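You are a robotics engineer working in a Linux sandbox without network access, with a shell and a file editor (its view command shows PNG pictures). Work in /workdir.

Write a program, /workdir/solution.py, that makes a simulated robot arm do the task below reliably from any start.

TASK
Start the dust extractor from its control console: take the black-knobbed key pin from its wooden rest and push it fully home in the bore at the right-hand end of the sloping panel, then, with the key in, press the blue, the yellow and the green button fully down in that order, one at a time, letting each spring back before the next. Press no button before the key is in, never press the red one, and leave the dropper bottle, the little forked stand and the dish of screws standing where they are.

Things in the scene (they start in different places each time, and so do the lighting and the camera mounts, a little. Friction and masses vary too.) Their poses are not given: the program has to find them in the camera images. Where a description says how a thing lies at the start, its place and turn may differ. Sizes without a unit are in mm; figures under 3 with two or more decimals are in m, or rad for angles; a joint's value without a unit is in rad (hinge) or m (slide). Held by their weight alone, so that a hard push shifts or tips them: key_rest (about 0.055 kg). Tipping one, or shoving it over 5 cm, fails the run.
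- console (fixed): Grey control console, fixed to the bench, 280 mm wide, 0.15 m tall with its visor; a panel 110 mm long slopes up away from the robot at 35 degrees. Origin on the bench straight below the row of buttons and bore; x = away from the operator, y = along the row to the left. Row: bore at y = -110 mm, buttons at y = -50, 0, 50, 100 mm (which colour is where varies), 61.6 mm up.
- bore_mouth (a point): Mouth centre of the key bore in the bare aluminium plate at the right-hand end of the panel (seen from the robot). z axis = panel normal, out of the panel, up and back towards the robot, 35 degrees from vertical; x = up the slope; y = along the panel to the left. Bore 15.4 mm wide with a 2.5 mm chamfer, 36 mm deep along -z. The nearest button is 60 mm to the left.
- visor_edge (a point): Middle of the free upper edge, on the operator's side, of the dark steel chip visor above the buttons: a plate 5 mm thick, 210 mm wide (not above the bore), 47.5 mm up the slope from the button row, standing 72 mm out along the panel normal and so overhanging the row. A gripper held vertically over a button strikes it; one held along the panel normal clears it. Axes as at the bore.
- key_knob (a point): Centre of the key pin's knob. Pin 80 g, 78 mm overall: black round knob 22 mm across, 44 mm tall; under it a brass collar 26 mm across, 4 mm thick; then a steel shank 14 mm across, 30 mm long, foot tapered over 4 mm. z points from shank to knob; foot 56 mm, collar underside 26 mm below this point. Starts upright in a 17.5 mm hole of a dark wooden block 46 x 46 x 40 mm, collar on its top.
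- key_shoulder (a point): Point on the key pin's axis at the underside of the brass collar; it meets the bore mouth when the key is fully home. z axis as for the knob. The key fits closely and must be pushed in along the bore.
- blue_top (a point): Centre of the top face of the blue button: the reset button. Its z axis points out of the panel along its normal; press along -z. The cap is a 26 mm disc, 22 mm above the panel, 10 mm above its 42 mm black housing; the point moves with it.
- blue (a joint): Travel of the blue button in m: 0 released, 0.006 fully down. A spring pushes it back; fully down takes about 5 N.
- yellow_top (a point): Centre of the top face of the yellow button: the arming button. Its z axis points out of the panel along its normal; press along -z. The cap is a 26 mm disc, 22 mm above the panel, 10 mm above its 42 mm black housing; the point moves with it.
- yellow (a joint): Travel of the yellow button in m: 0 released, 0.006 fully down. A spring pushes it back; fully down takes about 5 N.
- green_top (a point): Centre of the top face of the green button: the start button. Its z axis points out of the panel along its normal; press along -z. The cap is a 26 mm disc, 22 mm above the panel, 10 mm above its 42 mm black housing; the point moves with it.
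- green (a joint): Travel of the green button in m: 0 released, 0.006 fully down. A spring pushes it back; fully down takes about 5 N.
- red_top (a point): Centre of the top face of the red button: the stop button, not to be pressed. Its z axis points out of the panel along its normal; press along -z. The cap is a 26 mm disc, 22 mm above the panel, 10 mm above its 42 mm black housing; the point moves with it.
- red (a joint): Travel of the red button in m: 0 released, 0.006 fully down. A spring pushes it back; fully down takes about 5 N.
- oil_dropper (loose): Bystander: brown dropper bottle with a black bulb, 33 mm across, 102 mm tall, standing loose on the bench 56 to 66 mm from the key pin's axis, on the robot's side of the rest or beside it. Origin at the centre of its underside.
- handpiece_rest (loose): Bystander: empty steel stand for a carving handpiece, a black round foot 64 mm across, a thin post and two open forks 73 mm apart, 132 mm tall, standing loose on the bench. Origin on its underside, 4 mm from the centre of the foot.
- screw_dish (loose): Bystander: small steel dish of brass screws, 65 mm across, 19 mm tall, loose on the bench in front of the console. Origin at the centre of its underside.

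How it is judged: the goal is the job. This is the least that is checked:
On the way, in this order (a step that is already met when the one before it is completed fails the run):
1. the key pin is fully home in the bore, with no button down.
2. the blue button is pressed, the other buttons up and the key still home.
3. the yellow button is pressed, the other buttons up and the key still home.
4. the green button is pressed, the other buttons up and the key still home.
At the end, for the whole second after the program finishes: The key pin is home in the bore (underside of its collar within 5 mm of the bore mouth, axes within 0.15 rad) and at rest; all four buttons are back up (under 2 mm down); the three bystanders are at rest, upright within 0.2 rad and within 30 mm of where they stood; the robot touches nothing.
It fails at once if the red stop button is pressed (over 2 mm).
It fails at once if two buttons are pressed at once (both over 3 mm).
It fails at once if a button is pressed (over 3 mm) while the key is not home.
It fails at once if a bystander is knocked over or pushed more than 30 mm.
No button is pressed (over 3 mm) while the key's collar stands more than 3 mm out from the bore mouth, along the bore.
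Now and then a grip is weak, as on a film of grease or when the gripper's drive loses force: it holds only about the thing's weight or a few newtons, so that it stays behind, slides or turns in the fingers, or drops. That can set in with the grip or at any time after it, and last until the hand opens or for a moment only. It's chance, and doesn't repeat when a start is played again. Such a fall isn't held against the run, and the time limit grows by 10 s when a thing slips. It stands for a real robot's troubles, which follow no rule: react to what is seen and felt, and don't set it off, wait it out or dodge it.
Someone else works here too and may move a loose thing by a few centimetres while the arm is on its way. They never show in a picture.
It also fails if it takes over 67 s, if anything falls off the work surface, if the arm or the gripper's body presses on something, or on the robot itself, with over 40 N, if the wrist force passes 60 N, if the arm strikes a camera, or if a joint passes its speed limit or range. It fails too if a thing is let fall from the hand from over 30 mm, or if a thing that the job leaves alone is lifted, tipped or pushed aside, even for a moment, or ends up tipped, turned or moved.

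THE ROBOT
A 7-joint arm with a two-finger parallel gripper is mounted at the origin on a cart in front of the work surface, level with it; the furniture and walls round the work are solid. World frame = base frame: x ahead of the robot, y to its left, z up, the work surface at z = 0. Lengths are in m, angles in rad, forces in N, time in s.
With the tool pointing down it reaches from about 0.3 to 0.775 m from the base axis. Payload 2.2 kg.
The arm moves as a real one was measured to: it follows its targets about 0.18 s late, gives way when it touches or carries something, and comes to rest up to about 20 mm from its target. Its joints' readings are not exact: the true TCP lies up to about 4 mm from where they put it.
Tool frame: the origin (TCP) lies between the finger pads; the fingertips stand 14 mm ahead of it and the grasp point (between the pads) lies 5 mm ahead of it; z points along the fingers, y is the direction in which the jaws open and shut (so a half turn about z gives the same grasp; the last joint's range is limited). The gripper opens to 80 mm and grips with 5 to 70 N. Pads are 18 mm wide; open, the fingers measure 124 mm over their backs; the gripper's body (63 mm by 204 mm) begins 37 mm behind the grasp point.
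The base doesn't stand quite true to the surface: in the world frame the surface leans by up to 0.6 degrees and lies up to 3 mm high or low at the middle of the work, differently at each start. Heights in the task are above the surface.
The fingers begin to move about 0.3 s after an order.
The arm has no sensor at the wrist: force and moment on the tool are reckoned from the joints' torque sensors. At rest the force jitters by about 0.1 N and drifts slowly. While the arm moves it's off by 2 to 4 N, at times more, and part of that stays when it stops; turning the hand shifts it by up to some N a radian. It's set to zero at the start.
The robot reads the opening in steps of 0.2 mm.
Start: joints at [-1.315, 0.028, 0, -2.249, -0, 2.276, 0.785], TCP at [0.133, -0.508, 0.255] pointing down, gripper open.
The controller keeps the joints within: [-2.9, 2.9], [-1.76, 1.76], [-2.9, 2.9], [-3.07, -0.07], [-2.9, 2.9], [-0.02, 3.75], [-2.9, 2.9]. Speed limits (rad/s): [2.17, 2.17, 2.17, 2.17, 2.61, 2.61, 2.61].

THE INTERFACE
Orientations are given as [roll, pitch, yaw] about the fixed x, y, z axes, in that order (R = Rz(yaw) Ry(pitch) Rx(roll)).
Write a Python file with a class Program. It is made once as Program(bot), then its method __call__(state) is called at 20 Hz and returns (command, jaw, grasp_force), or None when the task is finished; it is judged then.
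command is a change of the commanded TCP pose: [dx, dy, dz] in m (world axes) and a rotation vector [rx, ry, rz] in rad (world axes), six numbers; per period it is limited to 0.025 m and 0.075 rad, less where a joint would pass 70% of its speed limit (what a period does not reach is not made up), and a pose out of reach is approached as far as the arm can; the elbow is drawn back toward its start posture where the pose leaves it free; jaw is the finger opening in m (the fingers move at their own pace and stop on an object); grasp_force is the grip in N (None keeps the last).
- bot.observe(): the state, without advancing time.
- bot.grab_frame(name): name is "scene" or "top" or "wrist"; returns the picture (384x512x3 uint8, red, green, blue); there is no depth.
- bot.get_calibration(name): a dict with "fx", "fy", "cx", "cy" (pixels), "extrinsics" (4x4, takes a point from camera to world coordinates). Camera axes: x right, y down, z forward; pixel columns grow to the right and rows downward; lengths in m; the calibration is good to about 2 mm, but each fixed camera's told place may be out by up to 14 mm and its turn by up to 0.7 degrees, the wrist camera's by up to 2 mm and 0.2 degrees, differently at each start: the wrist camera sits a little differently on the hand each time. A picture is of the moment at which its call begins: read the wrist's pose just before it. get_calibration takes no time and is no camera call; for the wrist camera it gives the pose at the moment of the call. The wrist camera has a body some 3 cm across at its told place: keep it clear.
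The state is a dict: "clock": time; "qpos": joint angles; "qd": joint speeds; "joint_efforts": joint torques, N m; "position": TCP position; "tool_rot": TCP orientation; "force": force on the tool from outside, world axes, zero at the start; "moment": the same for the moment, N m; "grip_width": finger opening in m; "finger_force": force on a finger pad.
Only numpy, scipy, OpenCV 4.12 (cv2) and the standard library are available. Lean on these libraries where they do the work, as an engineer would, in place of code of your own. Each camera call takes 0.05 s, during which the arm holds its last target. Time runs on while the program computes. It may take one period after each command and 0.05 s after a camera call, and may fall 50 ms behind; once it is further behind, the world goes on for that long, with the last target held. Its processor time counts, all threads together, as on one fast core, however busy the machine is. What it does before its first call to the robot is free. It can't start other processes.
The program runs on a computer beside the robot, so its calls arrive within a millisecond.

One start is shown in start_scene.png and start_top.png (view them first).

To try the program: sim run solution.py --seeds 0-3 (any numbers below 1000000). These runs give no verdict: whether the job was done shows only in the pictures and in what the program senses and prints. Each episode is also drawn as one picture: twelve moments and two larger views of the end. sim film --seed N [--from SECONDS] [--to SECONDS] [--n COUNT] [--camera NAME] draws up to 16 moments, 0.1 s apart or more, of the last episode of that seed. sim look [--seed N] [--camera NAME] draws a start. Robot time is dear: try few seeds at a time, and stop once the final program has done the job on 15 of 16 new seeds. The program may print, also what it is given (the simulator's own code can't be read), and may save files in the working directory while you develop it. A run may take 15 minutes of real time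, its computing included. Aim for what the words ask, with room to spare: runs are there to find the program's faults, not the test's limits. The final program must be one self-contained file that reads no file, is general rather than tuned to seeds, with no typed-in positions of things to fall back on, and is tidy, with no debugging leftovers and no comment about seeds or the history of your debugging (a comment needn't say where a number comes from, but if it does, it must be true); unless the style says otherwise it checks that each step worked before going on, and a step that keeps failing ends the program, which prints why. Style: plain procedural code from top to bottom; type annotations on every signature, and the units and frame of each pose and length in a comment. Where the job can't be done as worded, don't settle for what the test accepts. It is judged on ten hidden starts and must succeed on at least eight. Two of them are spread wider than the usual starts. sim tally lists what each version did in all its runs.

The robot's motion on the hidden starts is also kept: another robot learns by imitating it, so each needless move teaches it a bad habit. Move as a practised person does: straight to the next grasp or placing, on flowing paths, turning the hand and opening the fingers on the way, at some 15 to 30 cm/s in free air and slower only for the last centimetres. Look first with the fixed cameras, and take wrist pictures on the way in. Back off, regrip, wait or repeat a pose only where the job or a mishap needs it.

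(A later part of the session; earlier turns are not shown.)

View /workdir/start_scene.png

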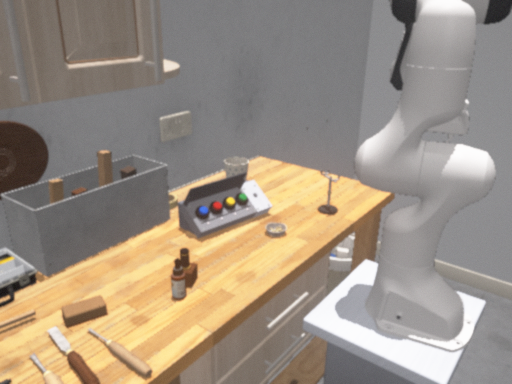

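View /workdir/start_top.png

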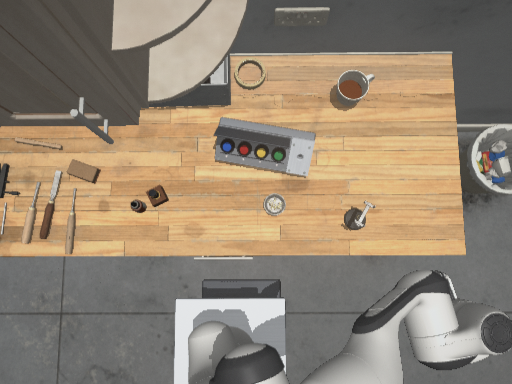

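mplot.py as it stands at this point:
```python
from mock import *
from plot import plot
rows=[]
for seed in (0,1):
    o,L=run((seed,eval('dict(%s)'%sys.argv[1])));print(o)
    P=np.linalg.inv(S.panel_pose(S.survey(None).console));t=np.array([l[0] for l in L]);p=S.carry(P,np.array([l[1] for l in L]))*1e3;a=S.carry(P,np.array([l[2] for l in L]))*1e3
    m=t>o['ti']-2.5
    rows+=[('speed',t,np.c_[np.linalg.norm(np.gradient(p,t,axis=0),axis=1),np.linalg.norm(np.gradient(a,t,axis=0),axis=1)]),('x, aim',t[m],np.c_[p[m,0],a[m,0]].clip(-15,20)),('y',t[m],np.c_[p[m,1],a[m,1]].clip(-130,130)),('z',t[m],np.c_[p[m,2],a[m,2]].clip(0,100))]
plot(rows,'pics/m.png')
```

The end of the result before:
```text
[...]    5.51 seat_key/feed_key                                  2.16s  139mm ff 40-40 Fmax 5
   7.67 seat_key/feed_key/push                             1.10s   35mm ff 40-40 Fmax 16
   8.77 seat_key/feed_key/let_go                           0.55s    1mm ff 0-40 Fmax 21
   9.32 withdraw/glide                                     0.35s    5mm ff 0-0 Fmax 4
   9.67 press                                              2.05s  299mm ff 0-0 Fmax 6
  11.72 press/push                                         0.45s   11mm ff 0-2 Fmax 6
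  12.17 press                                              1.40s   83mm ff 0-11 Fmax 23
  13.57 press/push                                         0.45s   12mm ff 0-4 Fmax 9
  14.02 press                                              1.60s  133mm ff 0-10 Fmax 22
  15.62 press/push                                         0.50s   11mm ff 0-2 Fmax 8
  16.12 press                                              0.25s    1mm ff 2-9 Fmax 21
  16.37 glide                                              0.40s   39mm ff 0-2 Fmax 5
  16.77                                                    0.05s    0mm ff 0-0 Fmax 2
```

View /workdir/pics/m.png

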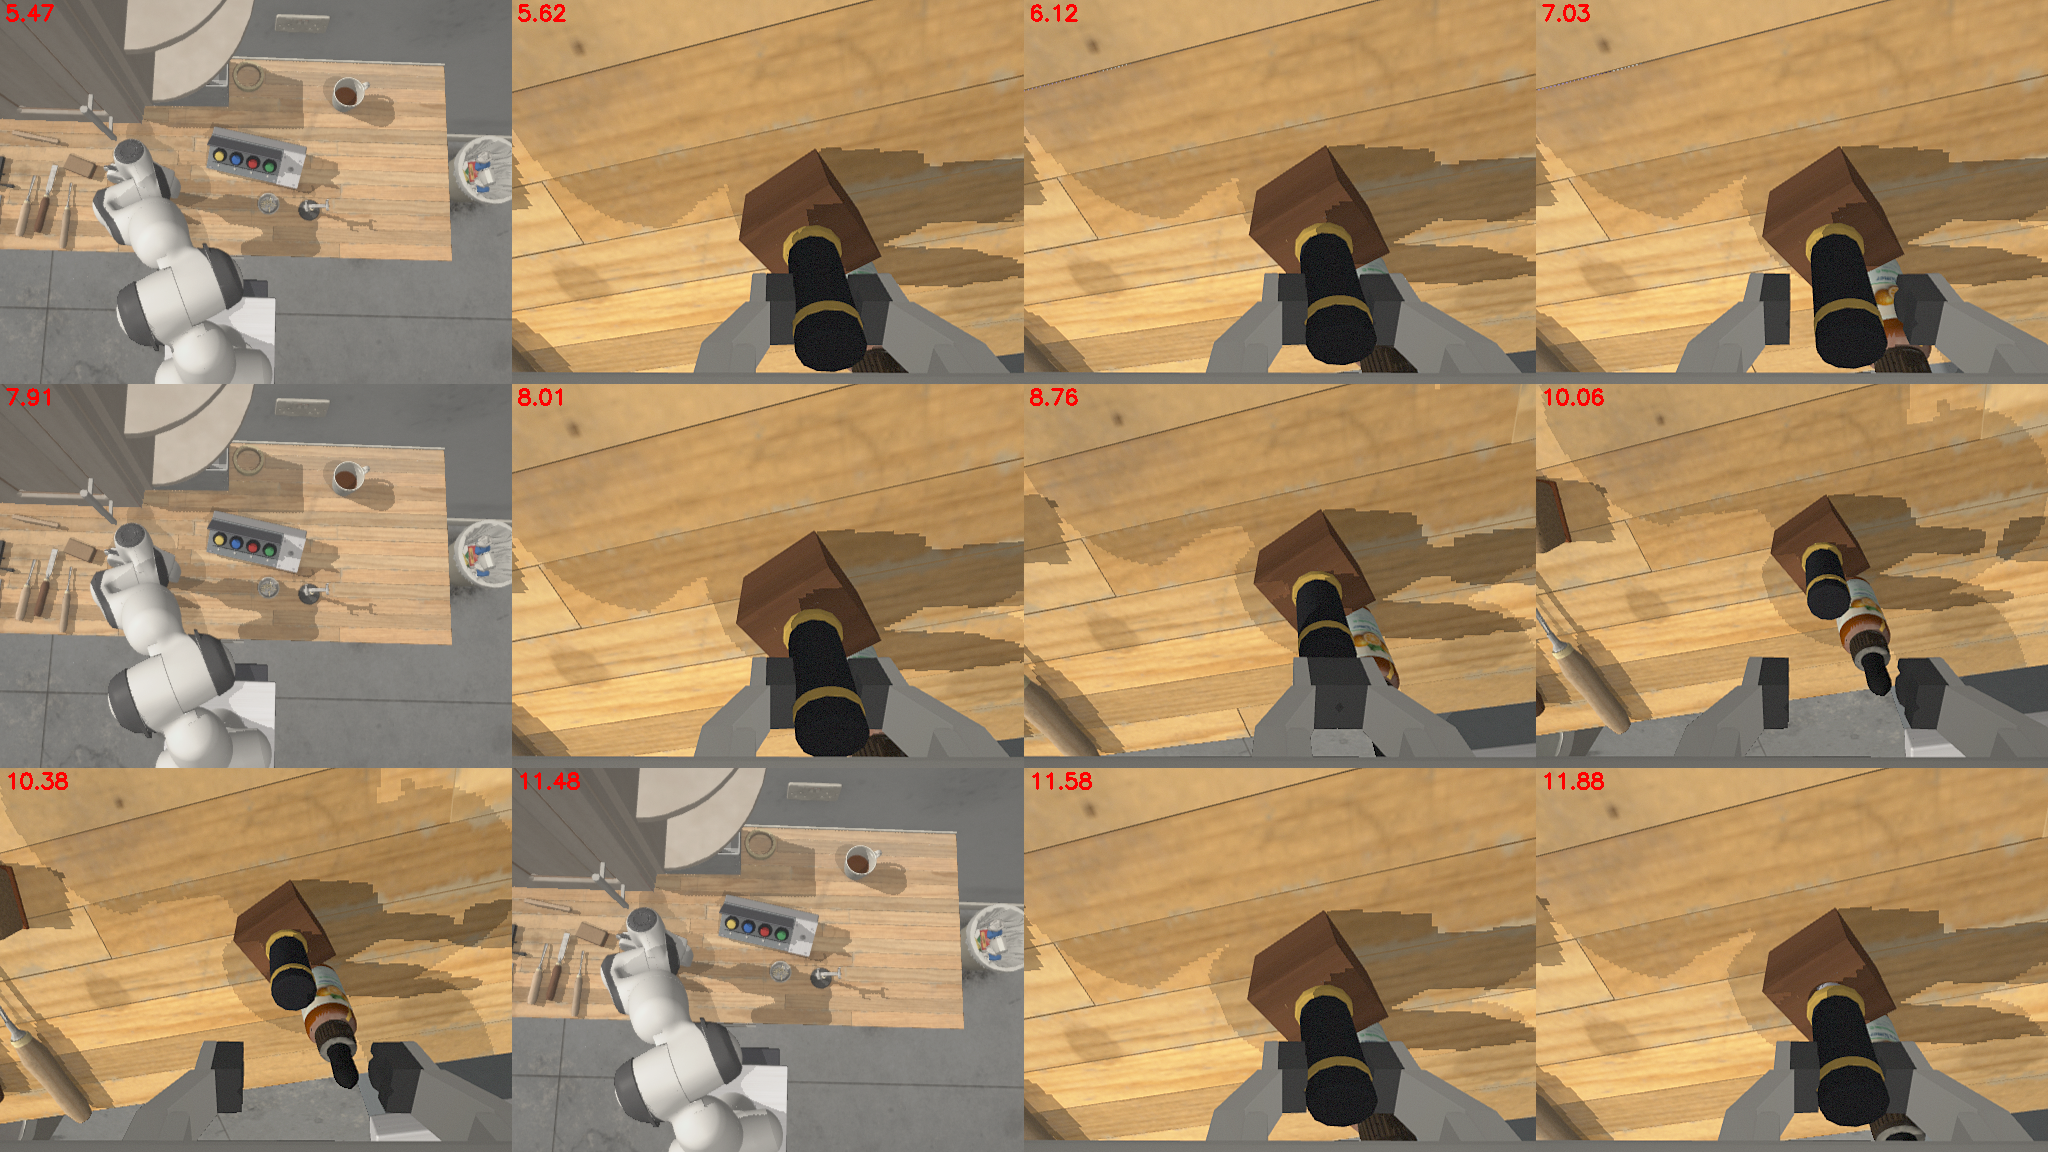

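```bash
cd /workdir && cat mock.py opt.py plant2.py; cat > t5.py <<'E'
import pickle,glob,numpy as np,solution as S,sys
np.set_printoptions(precision=1,suppress=True,linewidth=250)
for f in sys.argv[1:]:
    log,fr,sc=pickle.load(open(f,'rb'))
    if not sc:continue
    P=S.panel_pose(sc['console'])@S.shift(sc['bore']);Pi=np.linalg.inv(P)
    ps=[i for i,l in enumerate(log) if 'push' in l['fn'] and 'put_back' not in l['fn']]
    if not ps:continue
    i=ps[0];o=[]
    for l in log[i-14:i+8:2]:
        e=S.apply(Pi,l['pose'][:3,3])-S.apply(Pi,l['aim'][:3,3]);o.append('%4.1f,%4.1f'%(e[0]*1e3,e[1]*1e3))
    print(f[-11:-4],'r %.2f'%np.hypot(*P[:2,3]),' | '.join(o))
E
python t5.py keep/r_*.pkl; python t5.py data/r_{430_132,361_266,442_213,458_214}.pkl
```

```text
import os;os.environ['OMP_NUM_THREADS']='1'
import numpy as np,solution as S,kin,io,contextlib,sys
from plant2 import Plant
from plant import WN
from multiprocessing import Pool
XP=np.load('data/plant2.npy');XP[29]=.002
class Bot:
    def __init__(s):
        s.p=Plant(XP,kin.Q0);s.qc=kin.Q0.copy();s.t=0;s.ht=[-1,0];s.hq=[s.qc,s.qc];s.f=np.zeros(3);s.w=.08;s.jaws=[(-1,.08)];s.wall=None;s.stop=0;s.smax=0
    def observe(s):return dict(clock=s.t,qpos=s.p.q.copy(),qd=s.p.v.copy(),force=s.f.copy(),grip_width=s.w,finger_force=40.)
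    def adv(s,c=None):
        if c is not None:s.qc,sc=kin.step(s.qc,c[0],k=1,w=WN,cap=.0236);s.jaws.append((s.t,c[1]));s.smax=max(s.smax,sc)
        s.ht.append(s.t+.05);s.hq.append(s.qc);s.p.setup(kin.fk(s.p.q)[1]);H=np.array(s.hq[-8:])
        for _ in range(2):
            s.t+=.025;s.f=np.zeros(3)
            if s.wall:
                P,n=s.wall;x=S.hand_pose(s.p.q+S.JOINT_BIAS)[:3,3];d=(P-x)@n;s.f=n*max(0,d)*6000
                if d<=0:s.anchor=x
                else:e=getattr(s,'anchor',x)-x;s.f=s.f+3000*(e-n*(e@n))
            s.p.step(np.array([np.interp(s.t-XP[0],s.ht[-8:],H[:,j]) for j in range(7)]),.025,s.f)
        j=[w for t,w in s.jaws if t<=s.t-.3][-1];s.w=max(s.stop,s.w+np.clip(j-s.w,-.005,.005))
def run(a):
    seed,par=a
    for k,v in par.items():setattr(S,k,v)
    g=np.random.default_rng(seed);c=np.array([g.uniform(.53,.66),g.uniform(-.19,.01),0,g.uniform(-.3,.3)])
    k=np.array([g.uniform(.37,.48),[g.uniform(.13,.25),g.uniform(-.34,-.26)][seed%2],0]);an=g.uniform(1.7,4.6)
    sc=S.Scene(c,dict(zip(S.HUES,g.permutation(S.SLOTS_Y))),k,0,k+.06*np.array([np.cos(an),np.sin(an),0]),S.shift(k+[0,0,.04]));b=Bot()
    def look(arm,cam):S.sense(arm,b.observe());arm.last_look=b.t;h=arm.pose;b.adv();S.sense(arm,b.observe());return S.View(None,None,None,h)
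    S.look=look;S.survey=lambda arm:sc
    for f in('track_rest','track_held','track_console','track_bore'):setattr(S,f,lambda *a:True)
    S.fit_key=lambda v,k,*a:(.7,k)
    p=S.Program(b);P=S.panel_pose(c);Pi=np.linalg.inv(P);L=[];o={};last=None;out=io.StringIO()
    with contextlib.redirect_stdout(out):
      while b.t<60:
        cm=p(b.observe())
        if cm is None:break
        fn=[];gg=p.steps
        while gg is not None:fn.append(gg.gi_code.co_name);gg=gg.gi_yieldfrom
        h=p.arm.pose;L.append((b.t,h[:3,3].copy(),p.arm.aim[:3,3].copy(),b.p.q.copy(),'/'.join(fn[1:]),b.f.copy()));l=S.carry(Pi,h[:3,3]);b.wall=None
        b.stop=.021 if ('take_key' in fn or 'insert_key' in fn) and l[2]<.06 or b.w==.021 else 0
        if 'take_key' in fn:
            e=np.linalg.norm(h[:2,3]-S.grasp_pose(sc.key,np.arctan2(h[1,0],h[0,0]))[:2,3])*1e3;o['grasp']=e;o['tg']=b.t
            if h[2,3]<.105:o['down']=max(o.get('down',0),e)
        elif 'insert_key' in fn or 'leave_key' in fn:
            foot=S.carry(Pi@h@sc.held,np.array([0,0,-.03]))-sc.bore;w=S.carry(h@sc.held,np.array([0,0,-.03]))
            if w[2]<.04 and 'mouth' not in o and np.linalg.norm(w-k)<.05:o['lift']=max(o.get('lift',0),np.linalg.norm(w[:2]-k[:2])*1e3)
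            if foot[2]<-.002 and np.linalg.norm(foot)<.02 and 'mouth' not in o:o['mouth']=np.linalg.norm(foot[:2])*1e3;o['ti']=b.t
            if 'mouth' in o:b.wall=(S.bore_pose(sc,0)[:3,3],P[:3,2])
        if 'press' in fn and l[1]>-.09:
            tip=S.carry(Pi@h,np.array([0,0,.014]));b.wall=(S.button_pose(sc,0,.016)[:3,3],P[:3,2])
            if tip[2]<.024 and tip[1]>-.09:o['btn']=max(o.get('btn',0),np.hypot(tip[0],np.abs(tip[1]-S.SLOTS_Y).min())*1e3)
            o['visor']=min(o.get('visor',99),1e3*S.clearance(h,S.obstacles(sc)[:30]))
        o['F']=max(o.get('F',0),np.linalg.norm(b.f));b.adv(cm)
    o['T']=b.t;o['smax']=b.smax;Q=np.array([x[3] for x in L]);o['lim']=np.minimum(Q-kin.LO,kin.HI-Q).min();o['fail']=1.*('Stopped' in out.getvalue())
    return o,L
def batch(par,n=16):
    with Pool(4) as p:R=[r[0] for r in p.map(run,[(i,par) for i in range(n)])]
    print(par,' '.join('%s %.1f/%.1f'%(k,np.mean([r.get(k,0) for r in R]),(min if k in('lim','visor') else max)([r.get(k,0) for r in R])) for k in('down','grasp','lift','mouth','btn','visor','F','tg','ti','T','smax','lim','fail')),flush=True)
if __name__=='__main__':
    for a in sys.argv[1:]:batch(eval('dict(%s)'%a))
from mock import *
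B=dict(TRIM_GAIN=(.1,.9),DEAD_TIME=(.04,.16),SETTLE_TIME=(.05,.2),FF=(.5,1.2),RATE=(.06,.4),LEAK=(.7,1),DD=(0,1.3),RAMP=(2,5),LEAD=(2,5),FLAT=(0,.012))
lo,hi=np.array(list(B.values())).T;g=np.random.default_rng(0);m=np.full(len(B),.5);sd=m*.6
def cost(R):
    f=lambda k:np.mean([r.get(k,9) for r in R])+.5*max(r.get(k,9) for r in R)
    return .3*f('down')+f('grasp')+.7*f('lift')+2*f('mouth')+.4*f('btn')+.6*np.mean([r['T'] for r in R])+20*f('fail')
with Pool(4) as p:
    for it in range(7):
        U=np.clip(m+sd*g.standard_normal((24,len(B))),0,1);C=[]
        for u in U:par=dict(zip(B,map(float,lo+u*(hi-lo))));C.append(cost([r[0] for r in p.map(run,[(i+it*12,par) for i in range(12)])]))
        e=U[np.argsort(C)[:6]];m=e.mean(0);sd=.5*sd+.5*e.std(0)+.01;print(np.sort(C)[:6].mean(),{k:round(float(v),3) for k,v in zip(B,lo+m*(hi-lo))},flush=True)
batch({k:round(float(v),3) for k,v in zip(B,lo+m*(hi-lo))},32)
from plant import *
class Plant:
    def __init__(s,x,q):
        s.x=x;s.q=q.copy();s.v=np.zeros(7);s.fr=np.zeros(7)
    def setup(s,J):
        x=s.x;s.K=np.diag(x[1:8])+J.T@np.diag([x[8]]*3+[x[9]]*3)@J;s.D=np.diag(x[10:17])+J.T@np.diag([x[17]]*3+[x[18]]*3)@J
        s.M=np.diag([x[26],x[26],x[27],x[27],.08,.08,.08])+J[:3].T@J[:3]*x[28];s.J=J
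    def step(s,u,h,f=None):
        x=s.x;F=x[19:26];b=s.M@s.v/h+s.K@(u-s.q)+x[30:32]@np.eye(7)[[1,3]];A=s.M/h+s.D+s.K*h
        if f is not None:b=b+s.J[:3].T@f
        v=s.v
        for _ in range(3):v=np.linalg.solve(A+np.diag(F/np.sqrt(v*v+x[29]**2)),b)
        s.v=v;s.q=s.q+v*h
def sim2(t,Qc,q0,x,Js,Fs=None,h=.025):
    tt=np.arange(0,t[-1]+h,h);U=np.column_stack([np.interp(tt-x[0],np.c_[t,t+.05-1e-6].ravel(),np.c_[np.r_[q0[j],Qc[:-1,j]],Qc[:,j]].ravel()) for j in range(7)])
    p=Plant(x,q0);out=[];k=np.clip(np.searchsorted(t,tt),0,len(t)-1);last=-1
    for u,i in zip(U,k):
        if i!=last:p.setup(Js[i]);last=i
        p.step(u,h,Fs[i]);out.append(p.q)
    out=np.array(out);return np.column_stack([np.interp(t,tt,out[:,j]) for j in range(7)])
x0=np.r_[.05,40,30,50,25,35,25,10,400,15,4,6,5,5,3,2,1,37,2,.5,1,.5,1,.5,.4,.4,.5,.3,3,.005,.1,.1]
def res(x,show=False):
    o=[]
    for t,Q,qm,J,ok,Tm,Fs in D:
        q=sim2(t,Q,qm[0],x,J,Fs);e=np.array([S.twist_to(a,kin.fk(b)[0]) for a,b in zip(Tm[::2],q[::2])])[ok[::2]]*W;e-=e.mean(0);o.append(e.ravel());o.append((e[3:]-e[:-3]).ravel())
        if show:print(e.std(0))
    return np.r_[np.concatenate(o),(x/x0-1)*3]
W=np.array([1,1,1,.2,.2,.2])*1e3
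if __name__=='__main__':
    D=[]
    for n in sys.argv[1:]:
        st,Q=load(n);t=np.array([s['clock'] for s in st]);qm=np.array([s['qpos'] for s in st]);J=np.array([kin.fk(q)[1] for q in qm])
        from scipy.ndimage import median_filter
        Fm=np.array([s['force'] for s in st]);Fs=Fm-median_filter(Fm,(61,1));Fs[np.linalg.norm(Fs,axis=1)<6]=0;ok=np.convolve(np.abs(Fs).sum(1),np.ones(9),'same')==0
        m={'r_483_126':10.1,'r_399_170':10.2}.get(n,26)>t
        D.append((t[m],Q[m],qm[m],J[m],ok[m],np.array([kin.fk(q)[0] for q in qm[m]]),Fs[m]))
    res(x0,True)
    r=least_squares(res,np.maximum(np.load('data/plant2.npy'),x0*.3),workers=__import__('multiprocessing').Pool(4).map,bounds=(0,np.inf),x_scale=x0,loss='soft_l1',max_nfev=10,diff_step=.01);res(r.x,True);print(r.x);np.save('data/plant2.npy',r.x)
386_274 r 0.58 -0.5,-0.1 | -0.1,-0.3 |  0.0, 0.6 |  0.1, 0.9 |  0.6, 0.4 |  0.9,-0.2 |  0.8,-0.1 |  0.4, 0.1 |  0.0, 0.3 | -0.1, 0.5 | -0.1, 0.1
399_170 r 0.60 -1.0, 2.7 | -2.0, 0.5 | -1.6,-0.9 |  0.3,-0.5 |  1.7, 0.7 |  1.8, 1.2 |  1.0, 1.0 |  0.1, 0.7 | -0.5, 0.7 | -0.5, 0.7 | -0.3, 0.7
399_317 r 0.65  0.5, 1.2 |  0.7, 1.1 | -0.3, 0.3 | -0.5,-0.3 |  0.2,-0.9 |  1.0,-0.7 |  1.4, 0.6 |  1.2, 1.7 |  0.7, 1.8 |  0.5, 0.6 |  0.3, 0.2
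399_350 r 0.61 -0.8,-0.6 |  0.8, 0.9 |  1.2, 0.4 |  1.0,-0.6 |  0.9,-1.0 |  0.7,-0.9 |  0.3,-0.5 | -0.1,-0.1 | -0.4,-0.0 | -0.3,-0.1 | -0.2,-0.2
409_275 r 0.56 -1.9, 3.2 | -3.3,-0.7 | -2.2,-3.9 |  0.2,-3.5 |  1.8,-0.5 |  2.0, 2.0 |  1.3, 2.7 |  0.2, 1.3 | -0.8,-0.9 | -0.9,-1.1 | -0.6,-1.1
426_289 r 0.54  0.3,-8.8 |  2.7,-2.4 |  0.9, 2.3 | -0.4, 3.8 | -0.4, 2.3 |  0.3,-0.4 |  0.8,-2.5 |  0.8,-2.6 |  0.4,-1.1 |  0.1, 0.2 | -0.1, 0.5
427_331 r 0.62 -0.0,-0.5 |  0.0, 1.1 |  0.1, 1.8 |  0.5, 1.3 |  1.0, 0.6 |  1.0, 0.1 |  0.5,-0.2 | -0.1,-0.4 | -0.7,-0.7 | -0.9,-1.0 | -1.0,-1.3
430_132 r 0.55 -0.3, 8.3 | -0.7, 3.1 | -1.1,-1.6 | -0.8,-3.0 |  0.1,-2.0 |  0.6,-1.3 |  0.6,-1.0 |  0.3,-0.2 |  0.1, 1.0 | -0.6, 0.5 |  0.4, 0.5
430_365 r 0.59  2.2, 0.5 |  2.3, 1.8 |  1.0, 1.5 | -0.4,-0.3 | -0.6,-1.6 |  0.3,-1.4 |  0.8,-1.0 |  0.7,-0.8 |  0.2,-0.6 | -0.0,-0.3 | -0.1,-0.2
433_159 r 0.54  1.7, 5.4 |  1.4, 5.5 | -1.6, 3.5 | -2.3, 1.7 | -1.7, 1.3 | -0.4, 0.6 |  0.4,-0.8 |  0.4,-1.2 |  0.4,-0.3 |  0.7, 0.6 |  0.8, 0.6
436_226 r 0.52  1.0, 5.0 |  1.3, 3.1 |  0.8, 0.6 |  0.2,-1.2 |  0.3,-1.4 |  0.5,-0.5 |  0.4, 0.2 |  0.1, 0.3 | -0.2,-0.1 | -0.3,-0.5 | -0.3,-0.8
440_328 r 0.61 -1.4, 1.1 | -0.8, 2.4 |  0.3, 2.7 |  1.4, 2.2 |  1.6, 1.2 |  1.1, 0.1 |  0.3,-0.3 | -0.6,-0.7 | -1.2,-1.2 | -1.4,-1.7 | -1.6,-1.9
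442_213 r 0.58  2.7, 6.6 |  0.3, 3.2 | -3.2,-0.9 | -2.2,-1.2 |  0.5, 0.5 |  2.3, 2.3 |  2.6, 3.0 |  1.3, 2.1 | -0.6, 0.3 | -0.9,-1.1 | -0.0,-0.4
455_295 r 0.59  0.1, 0.5 |  0.0, 1.3 | -1.7, 3.3 | -2.9, 0.8 | -2.1,-2.5 |  0.1,-3.3 |  2.1,-1.2 |  2.8, 1.7 |  1.8, 2.2 |  0.0, 1.1 | -0.7, 0.6
458_214 r 0.56 -3.1,-3.3 | -1.9,-3.2 |  1.7,-1.3 |  3.9, 0.1 |  4.3, 0.5 |  3.7, 0.9 |  2.5, 0.1 |  1.5,-1.3 |  1.5,-1.4 |  1.2, 0.3 |  1.9, 1.2
459_406 r 0.62  0.2,-1.6 |  0.2,-1.7 | -0.3,-1.6 | -0.4,-1.3 |  0.3,-0.6 |  0.9, 0.5 |  1.2, 1.7 |  0.9, 1.8 |  0.2, 0.7 | -0.2,-0.4 | -0.2,-0.5
483_126 r 0.61  1.0, 2.5 | -0.2, 3.2 | -0.6, 1.5 |  0.3,-0.1 |  1.5,-0.7 |  2.0,-0.1 |  1.5, 0.6 |  0.4, 0.5 | -0.5, 0.3 | -1.2,-0.1 | -1.3,-0.5
485_300 r 0.57 -1.9,-1.4 |  1.7, 1.8 |  2.0, 2.3 |  1.4, 0.9 |  0.6,-1.2 |  0.3,-1.8 |  0.2,-1.5 |  0.0,-1.2 | -0.1,-0.5 | -0.6, 0.3 |  0.7, 0.6
430_132 r 0.55 -5.5, 6.5 | -3.2, 8.6 |  1.5, 8.0 | -0.1, 5.5 | -2.8,-1.2 | -3.3,-3.3 | -0.8,-2.1 |  1.2,-0.3 |  2.2, 1.2 |  2.2, 1.7 |  0.1, 0.0
361_266 r 0.64 -2.5, 2.1 |  0.7,-0.7 |  0.3,-1.7 | -0.6, 2.1 | -0.4, 2.2 |  0.7,-0.3 |  1.1,-1.3 |  0.9,-1.3 |  0.3,-0.5 | -0.4, 0.2 | -1.0,-0.1
442_213 r 0.58  3.5,12.2 |  0.6,10.9 | -1.5, 6.8 | -1.2, 5.9 | -0.1, 4.3 | -0.9, 1.9 |  0.8, 0.6 |  1.0, 0.7 |  0.7, 0.8 | -0.6,-0.4 | -0.5,-0.6
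458_214 r 0.56 -5.4, 6.5 | -5.3, 7.9 |  1.3, 8.8 |  0.6, 7.2 | -1.7, 3.3 | -2.7, 0.6 | -0.4,-0.5 |  0.3,-1.1 |  0.4,-0.5 |  0.6, 0.9 |  0.1, 0.3
```

```bash
cd /workdir && cat plant.py kin.py; nproc; python -c "
import numpy as np;np.set_printoptions(precision=3,suppress=True);print(np.load('data/plant2.npy'))"
```

```text
import pickle,kin,numpy as np,solution as S,sys
from scipy.optimize import least_squares
np.set_printoptions(precision=3,suppress=True,linewidth=200)
WN=np.array([0,.022,.027,.057,.022,.07,0])
def load(n):
    if n[0]=='e':
        log=pickle.load(open(f'data/{n}.pkl','rb'))[0];st=[l[0] for l in log];C=[]
        for s,p,r in log:T=S.turn(r);T[:3,3]=p;C.append(T)
        T0=kin.fk(st[0]['qpos'])[0];cm=[S.twist_to(a,b) for a,b in zip([T0]+C,C)]
        if '399' in n:st,cm=st[:255],cm[:255]
    else:
        log=pickle.load(open(f'data/{n}.pkl','rb'))[0][:-1];st=[l['state'] for l in log];cm=[l['cmd'][0] for l in log]
    q=st[0]['qpos'].copy();Q=[];ss=[]
    for c in cm:q,s=kin.step(q,c,k=1,w=WN,cap=.0236);Q.append(q);ss.append(s)
    print(n,'max scale',max(ss))
    return st,np.array(Q)
def simulate(t,Qc,q0,x,h=.01):
    # x: delay, T(7), F(7), M(7), viscous-like smoothing
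    tt=np.arange(0,t[-1],h);U=np.column_stack([np.interp(tt-x[0],np.c_[t,t+.05-1e-6].ravel(),np.c_[np.r_[q0[j],Qc[:-1,j]],Qc[:,j]].ravel()) for j in range(7)])
    T,F,M=x[1:8],x[8:15]/1e3,x[15:22]/100;q=q0.copy();v=np.zeros(7);out=[]
    for u in U:
        out.append(q);d=M/h+T;f=M/h*v+u-q
        v=np.sign(f)*np.maximum(np.abs(f)-F,0)/d+np.clip(f,-F,F)/d*x[22];q=q+v*h
    out=np.array(out);return np.column_stack([np.interp(t,tt,out[:,j]) for j in range(7)])
if __name__=='__main__':
    D=[]
    for n in sys.argv[1:]:
        st,Q=load(n);t=np.array([s['clock'] for s in st]);qm=np.array([s['qpos'] for s in st]);J=np.array([kin.fk(q)[1] for q in qm])
        D.append((t,Q,qm,J,np.array([np.linalg.norm(s['force'])<6 for s in st]),np.array([kin.fk(q)[0] for q in qm])))
    W=np.array([1,1,1,.2,.2,.2])*1e3
    def res(x,show=False):
        o=[]
        for t,Q,qm,J,ok,Tm in D:
            q=simulate(t,Q,qm[0],x);e=np.array([S.twist_to(a,kin.fk(b)[0]) for a,b in zip(Tm[::2],q[::2])])[ok[::2]]*W;e-=e.mean(0);o.append(e.ravel())
            if show:print(e.std(0))
        return np.concatenate(o)
    x0=np.r_[.06,[.12,.18,.12,.18,.11,.17,.11],[1,6,1,7,11,10,20],[.5]*7,.02]
    r=least_squares(res,x0,bounds=(0,np.inf),x_scale=x0,loss='soft_l1',max_nfev=15,diff_step=.01);res(r.x,True);print(r.x);np.save('data/plant.npy',r.x)
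import pickle,numpy as np
from scipy.spatial.transform import Rotation as Rot
np.set_printoptions(precision=2,suppress=True,linewidth=200)
a_=[0,0,0,.0825,-.0825,0,.088];d_=[.333,0,.316,0,.384,0,0];al=np.pi/2*np.array([0,-1,1,1,-1,1,1])
TT=np.eye(4);TT[:3,:3]=Rot.from_euler('z',-np.pi/4).as_matrix();TT[2,3]=.2056
def fk(q):
    T=np.eye(4);Z=[];O=[]
    for i in range(7):
        c,s,ca,sa=np.cos(q[i]),np.sin(q[i]),np.cos(al[i]),np.sin(al[i])
        T=T@np.array([[c,-s,0,a_[i]],[s*ca,c*ca,-sa,-sa*d_[i]],[s*sa,c*sa,ca,ca*d_[i]],[0,0,0,1]]);Z.append(T[:3,2]);O.append(T[:3,3])
    T=T@TT;Z=np.array(Z);return T,np.vstack([np.cross(Z,T[:3,3]-np.array(O)).T,Z.T])
Q0=np.array([-1.315,.028,0,-2.249,0,2.276,.785]);VM=np.array([2.17]*4+[2.61]*3)
LO=np.array([-2.9,-1.76,-2.9,-3.07,-2.9,-.02,-2.9]);HI=np.array([2.9,1.76,2.9,-.07,2.9,3.75,2.9])
def step(q,c,k=.02,w=np.ones(7),lam=1e-3,cap=1):
    T,J=fk(q);p=T[:3,3]+c[:3];R=Rot.from_rotvec(c[3:]).as_matrix()@T[:3,:3];x=q.copy()
    n=np.linalg.svd(J)[2][-1];x=x+n*np.clip(k*(n@(w*(Q0-q))),-cap,cap)
    for _ in range(3):
        T,J=fk(x);e=np.r_[p-T[:3,3],Rot.from_matrix(R@T[:3,:3].T).as_rotvec()]
        x=np.clip(x+J.T@np.linalg.solve(J@J.T+lam**2*np.eye(6),e),LO,HI)
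    s=max(1,np.max(np.abs(x-q)/(VM*.7*.05)));return q+(x-q)/s,s
if __name__=='__main__':
    from scipy.optimize import least_squares
    L=[pickle.load(open(f'data/ex_{f}.pkl','rb'))[0] for f in ('0.399','0.485')]
    def sim(log,**kw):
        q=log[0][0]['qpos'].copy();out=[q]
        for (s0,p0,r0),(s1,p1,r1) in zip(log,log[1:]):
            q,_=step(q,np.r_[p1-p0,(Rot.from_rotvec(r1)*Rot.from_rotvec(r0).inv()).as_rotvec()],**kw);out.append(q)
        return np.array(out)
    def err(**kw):
        return np.concatenate([(sim(l,**kw)[:-5]-np.array([x[0]['qpos'] for x in l])[5:]).ravel() for l in L])
    for nm,w in (('all',np.ones(7)),('no1',np.array([0,1,1,1,1,1,1])),('no17',np.array([0,1,1,1,1,1,0])),('3',np.array([0,0,1,0,0,0,0]))):
        for k,cap in ((0,1),(.005,1),(.01,1),(.02,1),(.05,1),(.1,.015)):
            print(nm,k,cap,'%.3f'%err(k=k,w=w,cap=cap).std())
4
[  0.081 111.238  41.093  47.702  33.418  51.059  39.181  14.113 289.003
  13.528   9.922   7.741   5.166   6.699   5.39    3.527   1.665  19.963
   1.732   1.55    1.061   0.476   1.126   0.996   0.848   0.538   0.932
   0.227   2.976   0.001   0.      0.   ]
```

```bash
cd /workdir && cat > mock.py <<'E'
import os;os.environ['OMP_NUM_THREADS']='1'
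import numpy as np,solution as S,kin,io,contextlib,sys,pickle,glob
from plant2 import Plant
from plant import WN
from multiprocessing import Pool
XP=np.load(os.environ.get('PL','data/plant2.npy'));XP[29]=max(XP[29],.002)
hp=lambda q:S.link_poses(q+S.JOINT_BIAS)[-1]
class Bot:
    def __init__(s):
        s.p=Plant(XP,kin.Q0);s.qc=kin.Q0.copy();s.t=0;s.ht=[-1,0];s.hq=[s.qc,s.qc];s.f=np.zeros(3);s.w=.08;s.jaws=[(-1,.08)];s.wall=None;s.stop=0;s.smax=0
    def observe(s):return dict(clock=s.t,qpos=s.p.q.copy(),qd=s.p.v.copy(),force=s.f.copy(),grip_width=s.w,finger_force=40.)
    def adv(s,c=None,n=2):
        if c is not None:s.qc,sc=kin.step(s.qc,c[0],k=1,w=WN,cap=.0236);s.jaws.append((s.t,c[1]));s.smax=max(s.smax,sc)
        s.ht.append(s.t+.025*n);s.hq.append(s.qc);s.p.setup(kin.fk(s.p.q)[1]);H=np.array(s.hq[-8:])
        for _ in range(n):
            s.t+=.025;s.f=np.zeros(3)
            if s.wall:
                P,nn=s.wall;x=hp(s.p.q)[:3,3];d=(P-x)@nn;s.f=nn*max(0,d)*6000
                if d<=0:s.anchor=x
                else:e=getattr(s,'anchor',x)-x;s.f=s.f+3000*(e-nn*(e@nn))
            s.p.step(np.array([np.interp(s.t-XP[0],s.ht[-8:],H[:,j]) for j in range(7)]),.025,s.f)
        j=[w for t,w in s.jaws if t<=s.t-.3][-1];s.w=max(s.stop,s.w+np.clip(j-s.w,-.0025*n,.0025*n))
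REAL=[x for x in (pickle.load(open(f,'rb'))[2] for f in sorted(glob.glob('keep/r_*.pkl'))) if x]
def run(a):
    seed,par=a
    for k,v in par.items():setattr(S,k,v)
    g=np.random.default_rng(seed)
    if seed<len(REAL):r=REAL[seed];c=r['console'].copy();k=r['rest'].copy();dr=r['dropper'];sl=r['slots']
    else:
        c=np.array([g.uniform(.52,.66),g.uniform(-.19,.01),0,g.uniform(-.3,.3)])
        k=np.array([g.uniform(.37,.48),[g.uniform(.13,.25),g.uniform(-.34,-.26)][seed%2],0]);an=g.uniform(1.7,4.6);dr=k+.06*np.array([np.cos(an),np.sin(an),0]);sl=dict(zip(S.HUES,g.permutation(S.SLOTS_Y)))
    sc=S.Scene(c,c.copy(),sl,S.BORE_Y*S.Y,k,0,dr,None,S.shift(k+[0,0,.04]),S.grip(S.GRASP_HEIGHT,S.GRASP_LEAN));b=Bot()
    def look(arm,cam):
        S.sense(arm,b.observe());arm.last_look=b.t;h=arm.pose;b.adv();S.sense(arm,b.observe())
        if g.random()<.6:b.adv(n=int(g.integers(1,3)))
        return S.View(None,None,None,h)
    S.look=look;S.survey=lambda arm:sc
    for f in('track_upright','track_held','track_console','track_socket'):setattr(S,f,lambda *a:True)
    S.key_out_of_bore=lambda *a:0.
    p=S.Program(b);P=S.panel_pose(c);Pi=np.linalg.inv(P);L=[];o={};last=None;out=io.StringIO()
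    with contextlib.redirect_stdout(out):
      while b.t<60:
        cm=p(b.observe())
        if cm is None:break
        fn=[];gg=p.steps
        while gg is not None:fn.append(gg.gi_code.co_name);gg=gg.gi_yieldfrom
        h=p.arm.pose;L.append((b.t,h[:3,3].copy(),p.arm.aim[:3,3].copy(),b.p.q.copy(),'/'.join(fn[1:]),b.f.copy()));l=S.apply(Pi,h[:3,3]);b.wall=None
        b.stop=.021 if 'seat_key' in fn and (b.w>=.021) else 0
        if 'take_key' in fn:
            e=np.linalg.norm(h[:2,3]-S.holding_pose(sc.key,np.arctan2(h[1,0],h[0,0]),sc.held)[:2,3])*1e3;o['grasp']=e;o['tg']=b.t
            if h[2,3]<.105:o['down']=max(o.get('down',0),e)
        elif 'seat_key' in fn or 'withdraw' in fn:
            foot=S.apply(Pi@h@sc.held,np.array([0,0,-.03]))-sc.bore;w=S.apply(h@sc.held,np.array([0,0,-.03]))
            if w[2]<.04 and 'mouth' not in o and np.linalg.norm(w-k)<.05:o['lift']=max(o.get('lift',0),np.linalg.norm(w[:2]-k[:2])*1e3)
            if foot[2]<.001 and np.linalg.norm(foot)<.02 and 'ti' not in o:
                o['mouth']=max(o.get('mouth',0),np.linalg.norm(foot[:2])*1e3)
                if foot[2]<-.002:o['ti']=b.t
            if 'ti' in o and 'seat_key' in fn:b.wall=((S.socket_pose(sc,'bore')@np.linalg.inv(sc.held))[:3,3],P[:3,2])
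        if 'press' in fn and l[1]>-.09:
            tip=S.apply(Pi@h,np.array([0,0,.014]));b.wall=(S.apply(P,[0,0,.03]),P[:3,2])
            if tip[2]<.024 and tip[1]>-.09:o['btn']=max(o.get('btn',0),np.hypot(tip[0],np.abs(tip[1]-np.array(S.SLOTS_Y)).min())*1e3)
            o['visor']=min(o.get('visor',99),1e3*S.clearance(h,S.obstacles(sc)[:44],b.w))
        o['F']=max(o.get('F',0),np.linalg.norm(b.f));b.adv(cm)
    o['T']=b.t;o['smax']=b.smax;Q=np.array([x[3] for x in L]);o['lim']=np.minimum(Q-kin.LO,kin.HI-Q).min();o['fail']=1.*('Stopped' in out.getvalue());o['msg']=out.getvalue().count('\n')-1
    return o,L,P
def batch(par,n=32):
    with Pool(4) as p:R=[r[0] for r in p.map(run,[(i,par) for i in range(n)])]
    print(par,' '.join('%s %.1f/%.1f'%(k,np.mean([r.get(k,0) for r in R]),(min if k in('lim','visor') else max)([r.get(k,0) for r in R])) for k in('down','grasp','lift','mouth','btn','visor','F','tg','ti','T','smax','lim','fail','msg')),flush=True)
if __name__=='__main__':
    for a in sys.argv[1:]:batch(eval('dict(%s)'%a))
E
time python mock.py "" TRIM_GAIN=.45 TRIM_GAIN=.3 TRIM_GAIN=.2
python - <<'E'
from mock import *
for s in range(0,18,2):
    o,L,P=run((s,{}));i=[i for i,l in enumerate(L) if 'push' in l[4]][0]
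    print(' | '.join('%4.1f,%4.1f'%tuple((P[:3,:3].T@(l[1]-l[2]))[:2]*1e3) for l in L[i-14:i+8:2]))
E
```

```text
{} down 2.3/4.0 grasp 1.0/1.8 lift 2.2/4.0 mouth 1.7/3.3 btn 3.0/4.8 visor 8.9/8.3 F 20.5/22.8 tg 4.4/5.4 ti 8.2/10.2 T 17.1/19.3 smax 1.8/5.0 lim 0.2/0.0 fail 0.0/0.0 msg 0.0/0.0
{'TRIM_GAIN': 0.45} down 2.3/3.8 grasp 1.2/1.8 lift 2.2/4.3 mouth 1.8/3.4 btn 3.1/4.8 visor 8.9/8.3 F 20.2/22.1 tg 4.4/5.4 ti 8.2/10.3 T 17.0/19.4 smax 1.8/5.2 lim 0.2/0.0 fail 0.0/0.0 msg 0.0/0.0
{'TRIM_GAIN': 0.3} down 2.5/3.4 grasp 1.4/2.1 lift 2.4/4.8 mouth 1.8/3.3 btn 3.7/5.4 visor 8.9/8.5 F 20.1/21.6 tg 4.4/5.4 ti 8.2/10.3 T 17.0/19.4 smax 1.9/6.2 lim 0.2/0.0 fail 0.0/0.0 msg 0.0/0.0
{'TRIM_GAIN': 0.2} down 3.5/4.7 grasp 1.7/2.4 lift 2.5/5.3 mouth 1.7/2.8 btn 4.3/5.7 visor 8.8/8.4 F 20.1/23.0 tg 4.4/5.4 ti 8.3/10.4 T 17.0/19.3 smax 1.8/5.5 lim 0.2/0.0 fail 0.0/0.0 msg 0.0/0.0
-1.1, 9.7 | -0.2, 6.9 |  0.3, 5.6 | -0.4, 5.3 | -1.8, 3.5 | -2.2,-0.1 | -1.0,-1.3 |  0.7,-1.1 |  1.7,-0.1 |  1.7, 0.7 |  1.0, 0.9
-0.4, 9.7 |  1.3, 8.0 | -0.6, 5.1 | -1.4, 3.9 | -0.4, 2.6 | -0.7, 2.1 | -0.9, 1.5 | -0.2, 1.1 |  0.6, 0.8 |  1.2, 0.5 |  1.2, 0.2
-3.0,-5.6 | -3.6,-2.1 | -2.4, 0.5 | -1.5, 0.3 | -0.7,-0.9 |  0.5,-2.0 |  0.8,-1.8 |  0.8,-1.1 |  0.5,-0.4 |  0.1,-0.1 | -0.2,-0.2
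-1.0,-12.2 | -1.0,-11.0 |  0.2,-10.2 |  1.9,-6.5 |  1.7,-3.0 |  0.4, 0.2 | -0.1, 0.3 | -0.1,-1.1 |  0.1,-2.3 |  0.2,-3.0 |  0.3,-3.2
-2.2, 5.1 | -4.8, 3.8 | -2.3, 3.2 | -0.6, 3.2 |  0.2, 1.2 |  0.0, 0.5 |  0.2, 0.2 |  0.6,-0.0 |  0.9,-0.5 |  0.8,-1.1 |  0.4,-1.4
-4.5,11.5 | -3.4, 8.9 |  0.2, 9.2 |  0.1, 6.8 | -1.6, 3.8 | -3.2,-0.1 | -2.3,-1.0 |  0.0,-0.1 |  1.4, 1.3 |  1.2, 1.9 |  0.3, 0.9
-0.2, 0.7 |  1.5, 0.0 |  1.4, 1.2 |  0.3, 2.0 | -0.5, 1.3 | -0.7,-0.4 | -0.3,-1.7 |  0.4,-1.8 |  0.7,-1.0 |  0.6, 0.0 |  0.2, 0.5
-0.8, 3.3 | -3.5, 3.4 | -3.3, 2.5 | -1.7, 1.0 |  1.2, 1.9 |  1.2, 3.8 | -0.2, 3.5 | -2.3,-1.8 | -1.6,-3.4 | -0.5,-3.8 |  0.4,-2.8
-0.1,-4.0 | -0.7,-4.4 | -4.3,-3.2 | -2.2,-2.0 |  0.5, 0.7 |  1.3, 2.8 | -0.9, 1.2 | -1.5,-1.3 | -0.8,-2.9 |  0.5,-2.5 |  1.4,-1.0

real	0m22.739s
user	1m25.087s
sys	0m0.572s
```

```bash
cd /workdir && cat > mplot.py <<'E'
from mock import *
import matplotlib;matplotlib.use('Agg');import matplotlib.pyplot as plt
seeds=list(map(int,sys.argv[1].split(',')));fig,A=plt.subplots(3,len(seeds),figsize=(20,11))
for s,a in zip(seeds,A.T):
    o,L,P=run((s,eval('dict(%s)'%(sys.argv[2] if len(sys.argv)>2 else ''))));t=np.array([l[0] for l in L]);p=np.array([l[1] for l in L]);am=np.array([l[2] for l in L])
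    a[0].plot(t,np.array([l[3] for l in L]));a[0].legend('1234567');a[0].set_title('%d mouth %.1f smax %.1f r %.2f'%(s,o['mouth'],o['smax'],np.hypot(*P[:2,3])))
    a[1].plot(t,(p-am)@P[:3,:2]*1e3);a[1].set_ylim(-15,15);a[1].axvline(o['ti']);a[1].grid();a[1].set_xlim(o['ti']-3.5,o['ti']+1)
    a[2].plot(t[1:],np.linalg.norm(np.diff(p,axis=0),axis=1)/np.diff(t));a[2].grid()
plt.tight_layout();plt.savefig('pics/m.png',dpi=80)
E
python - <<'E'
from mock import *
with Pool(4) as p:R=p.map(run,[(i,{}) for i in range(32)])
for i,(o,L,P) in enumerate(R):
    Q=np.array([x[3] for x in L]);m=np.minimum(Q-kin.LO,kin.HI-Q);k=np.unravel_index(m.argmin(),m.shape)
    print(i,'r %.2f b %.2f yaw %.2f'%(np.hypot(*P[:2,3]),S.bearing(P[:3,3]),S.bearing(P[:3,0])),'mouth %.1f smax %.1f lim %.2f'%(o['mouth'],o['smax'],o['lim']),k[1]+1,L[k[0]][4],'T %.1f'%o['T'])
E
```

```text
0 r 0.55 b -0.14 yaw 0.08 mouth 2.0 smax 4.4 lim 0.33 4 seat_key/take_key T 19.3
1 r 0.57 b -0.13 yaw -0.11 mouth 1.3 smax 1.2 lim 0.18 6 press T 16.2
2 r 0.60 b -0.19 yaw -0.24 mouth 1.4 smax 1.0 lim 0.23 6 glide T 18.2
3 r 0.63 b -0.24 yaw -0.09 mouth 2.6 smax 1.0 lim 0.29 6 glide T 17.0
4 r 0.61 b -0.17 yaw -0.21 mouth 0.7 smax 1.1 lim 0.27 6 press T 15.6
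5 r 0.53 b -0.08 yaw 0.05 mouth 0.9 smax 2.5 lim 0.03 6 press/push T 16.6
6 r 0.55 b -0.05 yaw -0.23 mouth 3.3 smax 5.0 lim 0.18 6 press T 15.4
7 r 0.59 b -0.30 yaw -0.06 mouth 1.5 smax 1.5 lim 0.19 6 press T 15.8
8 r 0.54 b -0.02 yaw -0.11 mouth 1.5 smax 1.0 lim 0.14 6 press T 17.6
9 r 0.56 b -0.14 yaw -0.01 mouth 1.2 smax 1.8 lim 0.16 6 press T 15.8
10 r 0.53 b -0.08 yaw -0.07 mouth 2.4 smax 4.0 lim 0.07 6 press/push T 18.1
11 r 0.53 b -0.09 yaw -0.22 mouth 2.9 smax 2.9 lim 0.12 6 press T 17.8
12 r 0.57 b -0.26 yaw 0.01 mouth 1.3 smax 1.5 lim 0.15 6 press T 16.7
13 r 0.56 b -0.25 yaw -0.20 mouth 1.5 smax 2.4 lim 0.16 6 press T 18.3
14 r 0.55 b -0.18 yaw 0.08 mouth 3.0 smax 2.0 lim 0.15 6 press T 16.2
15 r 0.55 b -0.15 yaw -0.19 mouth 2.1 smax 2.7 lim 0.16 6 press T 18.6
16 r 0.59 b -0.12 yaw 0.01 mouth 2.2 smax 1.4 lim 0.22 6 press T 16.9
17 r 0.57 b -0.12 yaw 0.14 mouth 2.4 smax 1.9 lim 0.16 6 press T 18.0
18 r 0.56 b -0.20 yaw -0.21 mouth 1.2 smax 1.5 lim 0.16 6 press T 15.4
19 r 0.58 b -0.01 yaw -0.14 mouth 1.8 smax 1.1 lim 0.22 6 press T 15.9
20 r 0.57 b -0.17 yaw -0.23 mouth 2.1 smax 1.7 lim 0.18 6 press T 17.7
21 r 0.63 b -0.11 yaw 0.13 mouth 0.7 smax 1.1 lim 0.31 6 glide T 15.9
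22 r 0.59 b -0.26 yaw -0.25 mouth 1.2 smax 1.3 lim 0.22 6 press T 18.6
23 r 0.62 b -0.10 yaw -0.22 mouth 1.3 smax 1.1 lim 0.30 6 press T 15.6
24 r 0.58 b -0.19 yaw 0.04 mouth 2.8 smax 1.9 lim 0.15 6 press T 19.2
25 r 0.57 b -0.34 yaw -0.17 mouth 1.8 smax 1.6 lim 0.18 6 press T 16.9
26 r 0.61 b -0.24 yaw -0.26 mouth 1.1 smax 1.1 lim 0.27 6 press T 18.6
27 r 0.63 b -0.20 yaw -0.23 mouth 0.9 smax 1.0 lim 0.31 6 press T 16.1
28 r 0.64 b -0.02 yaw 0.16 mouth 1.0 smax 1.0 lim 0.32 6 press T 18.0
29 r 0.53 b -0.17 yaw 0.01 mouth 2.0 smax 2.3 lim 0.09 6 press T 15.8
30 r 0.56 b -0.19 yaw -0.24 mouth 1.7 smax 1.3 lim 0.17 6 press T 18.7
31 r 0.67 b -0.27 yaw 0.10 mouth 1.3 smax 1.0 lim 0.36 6 glide T 16.1
```

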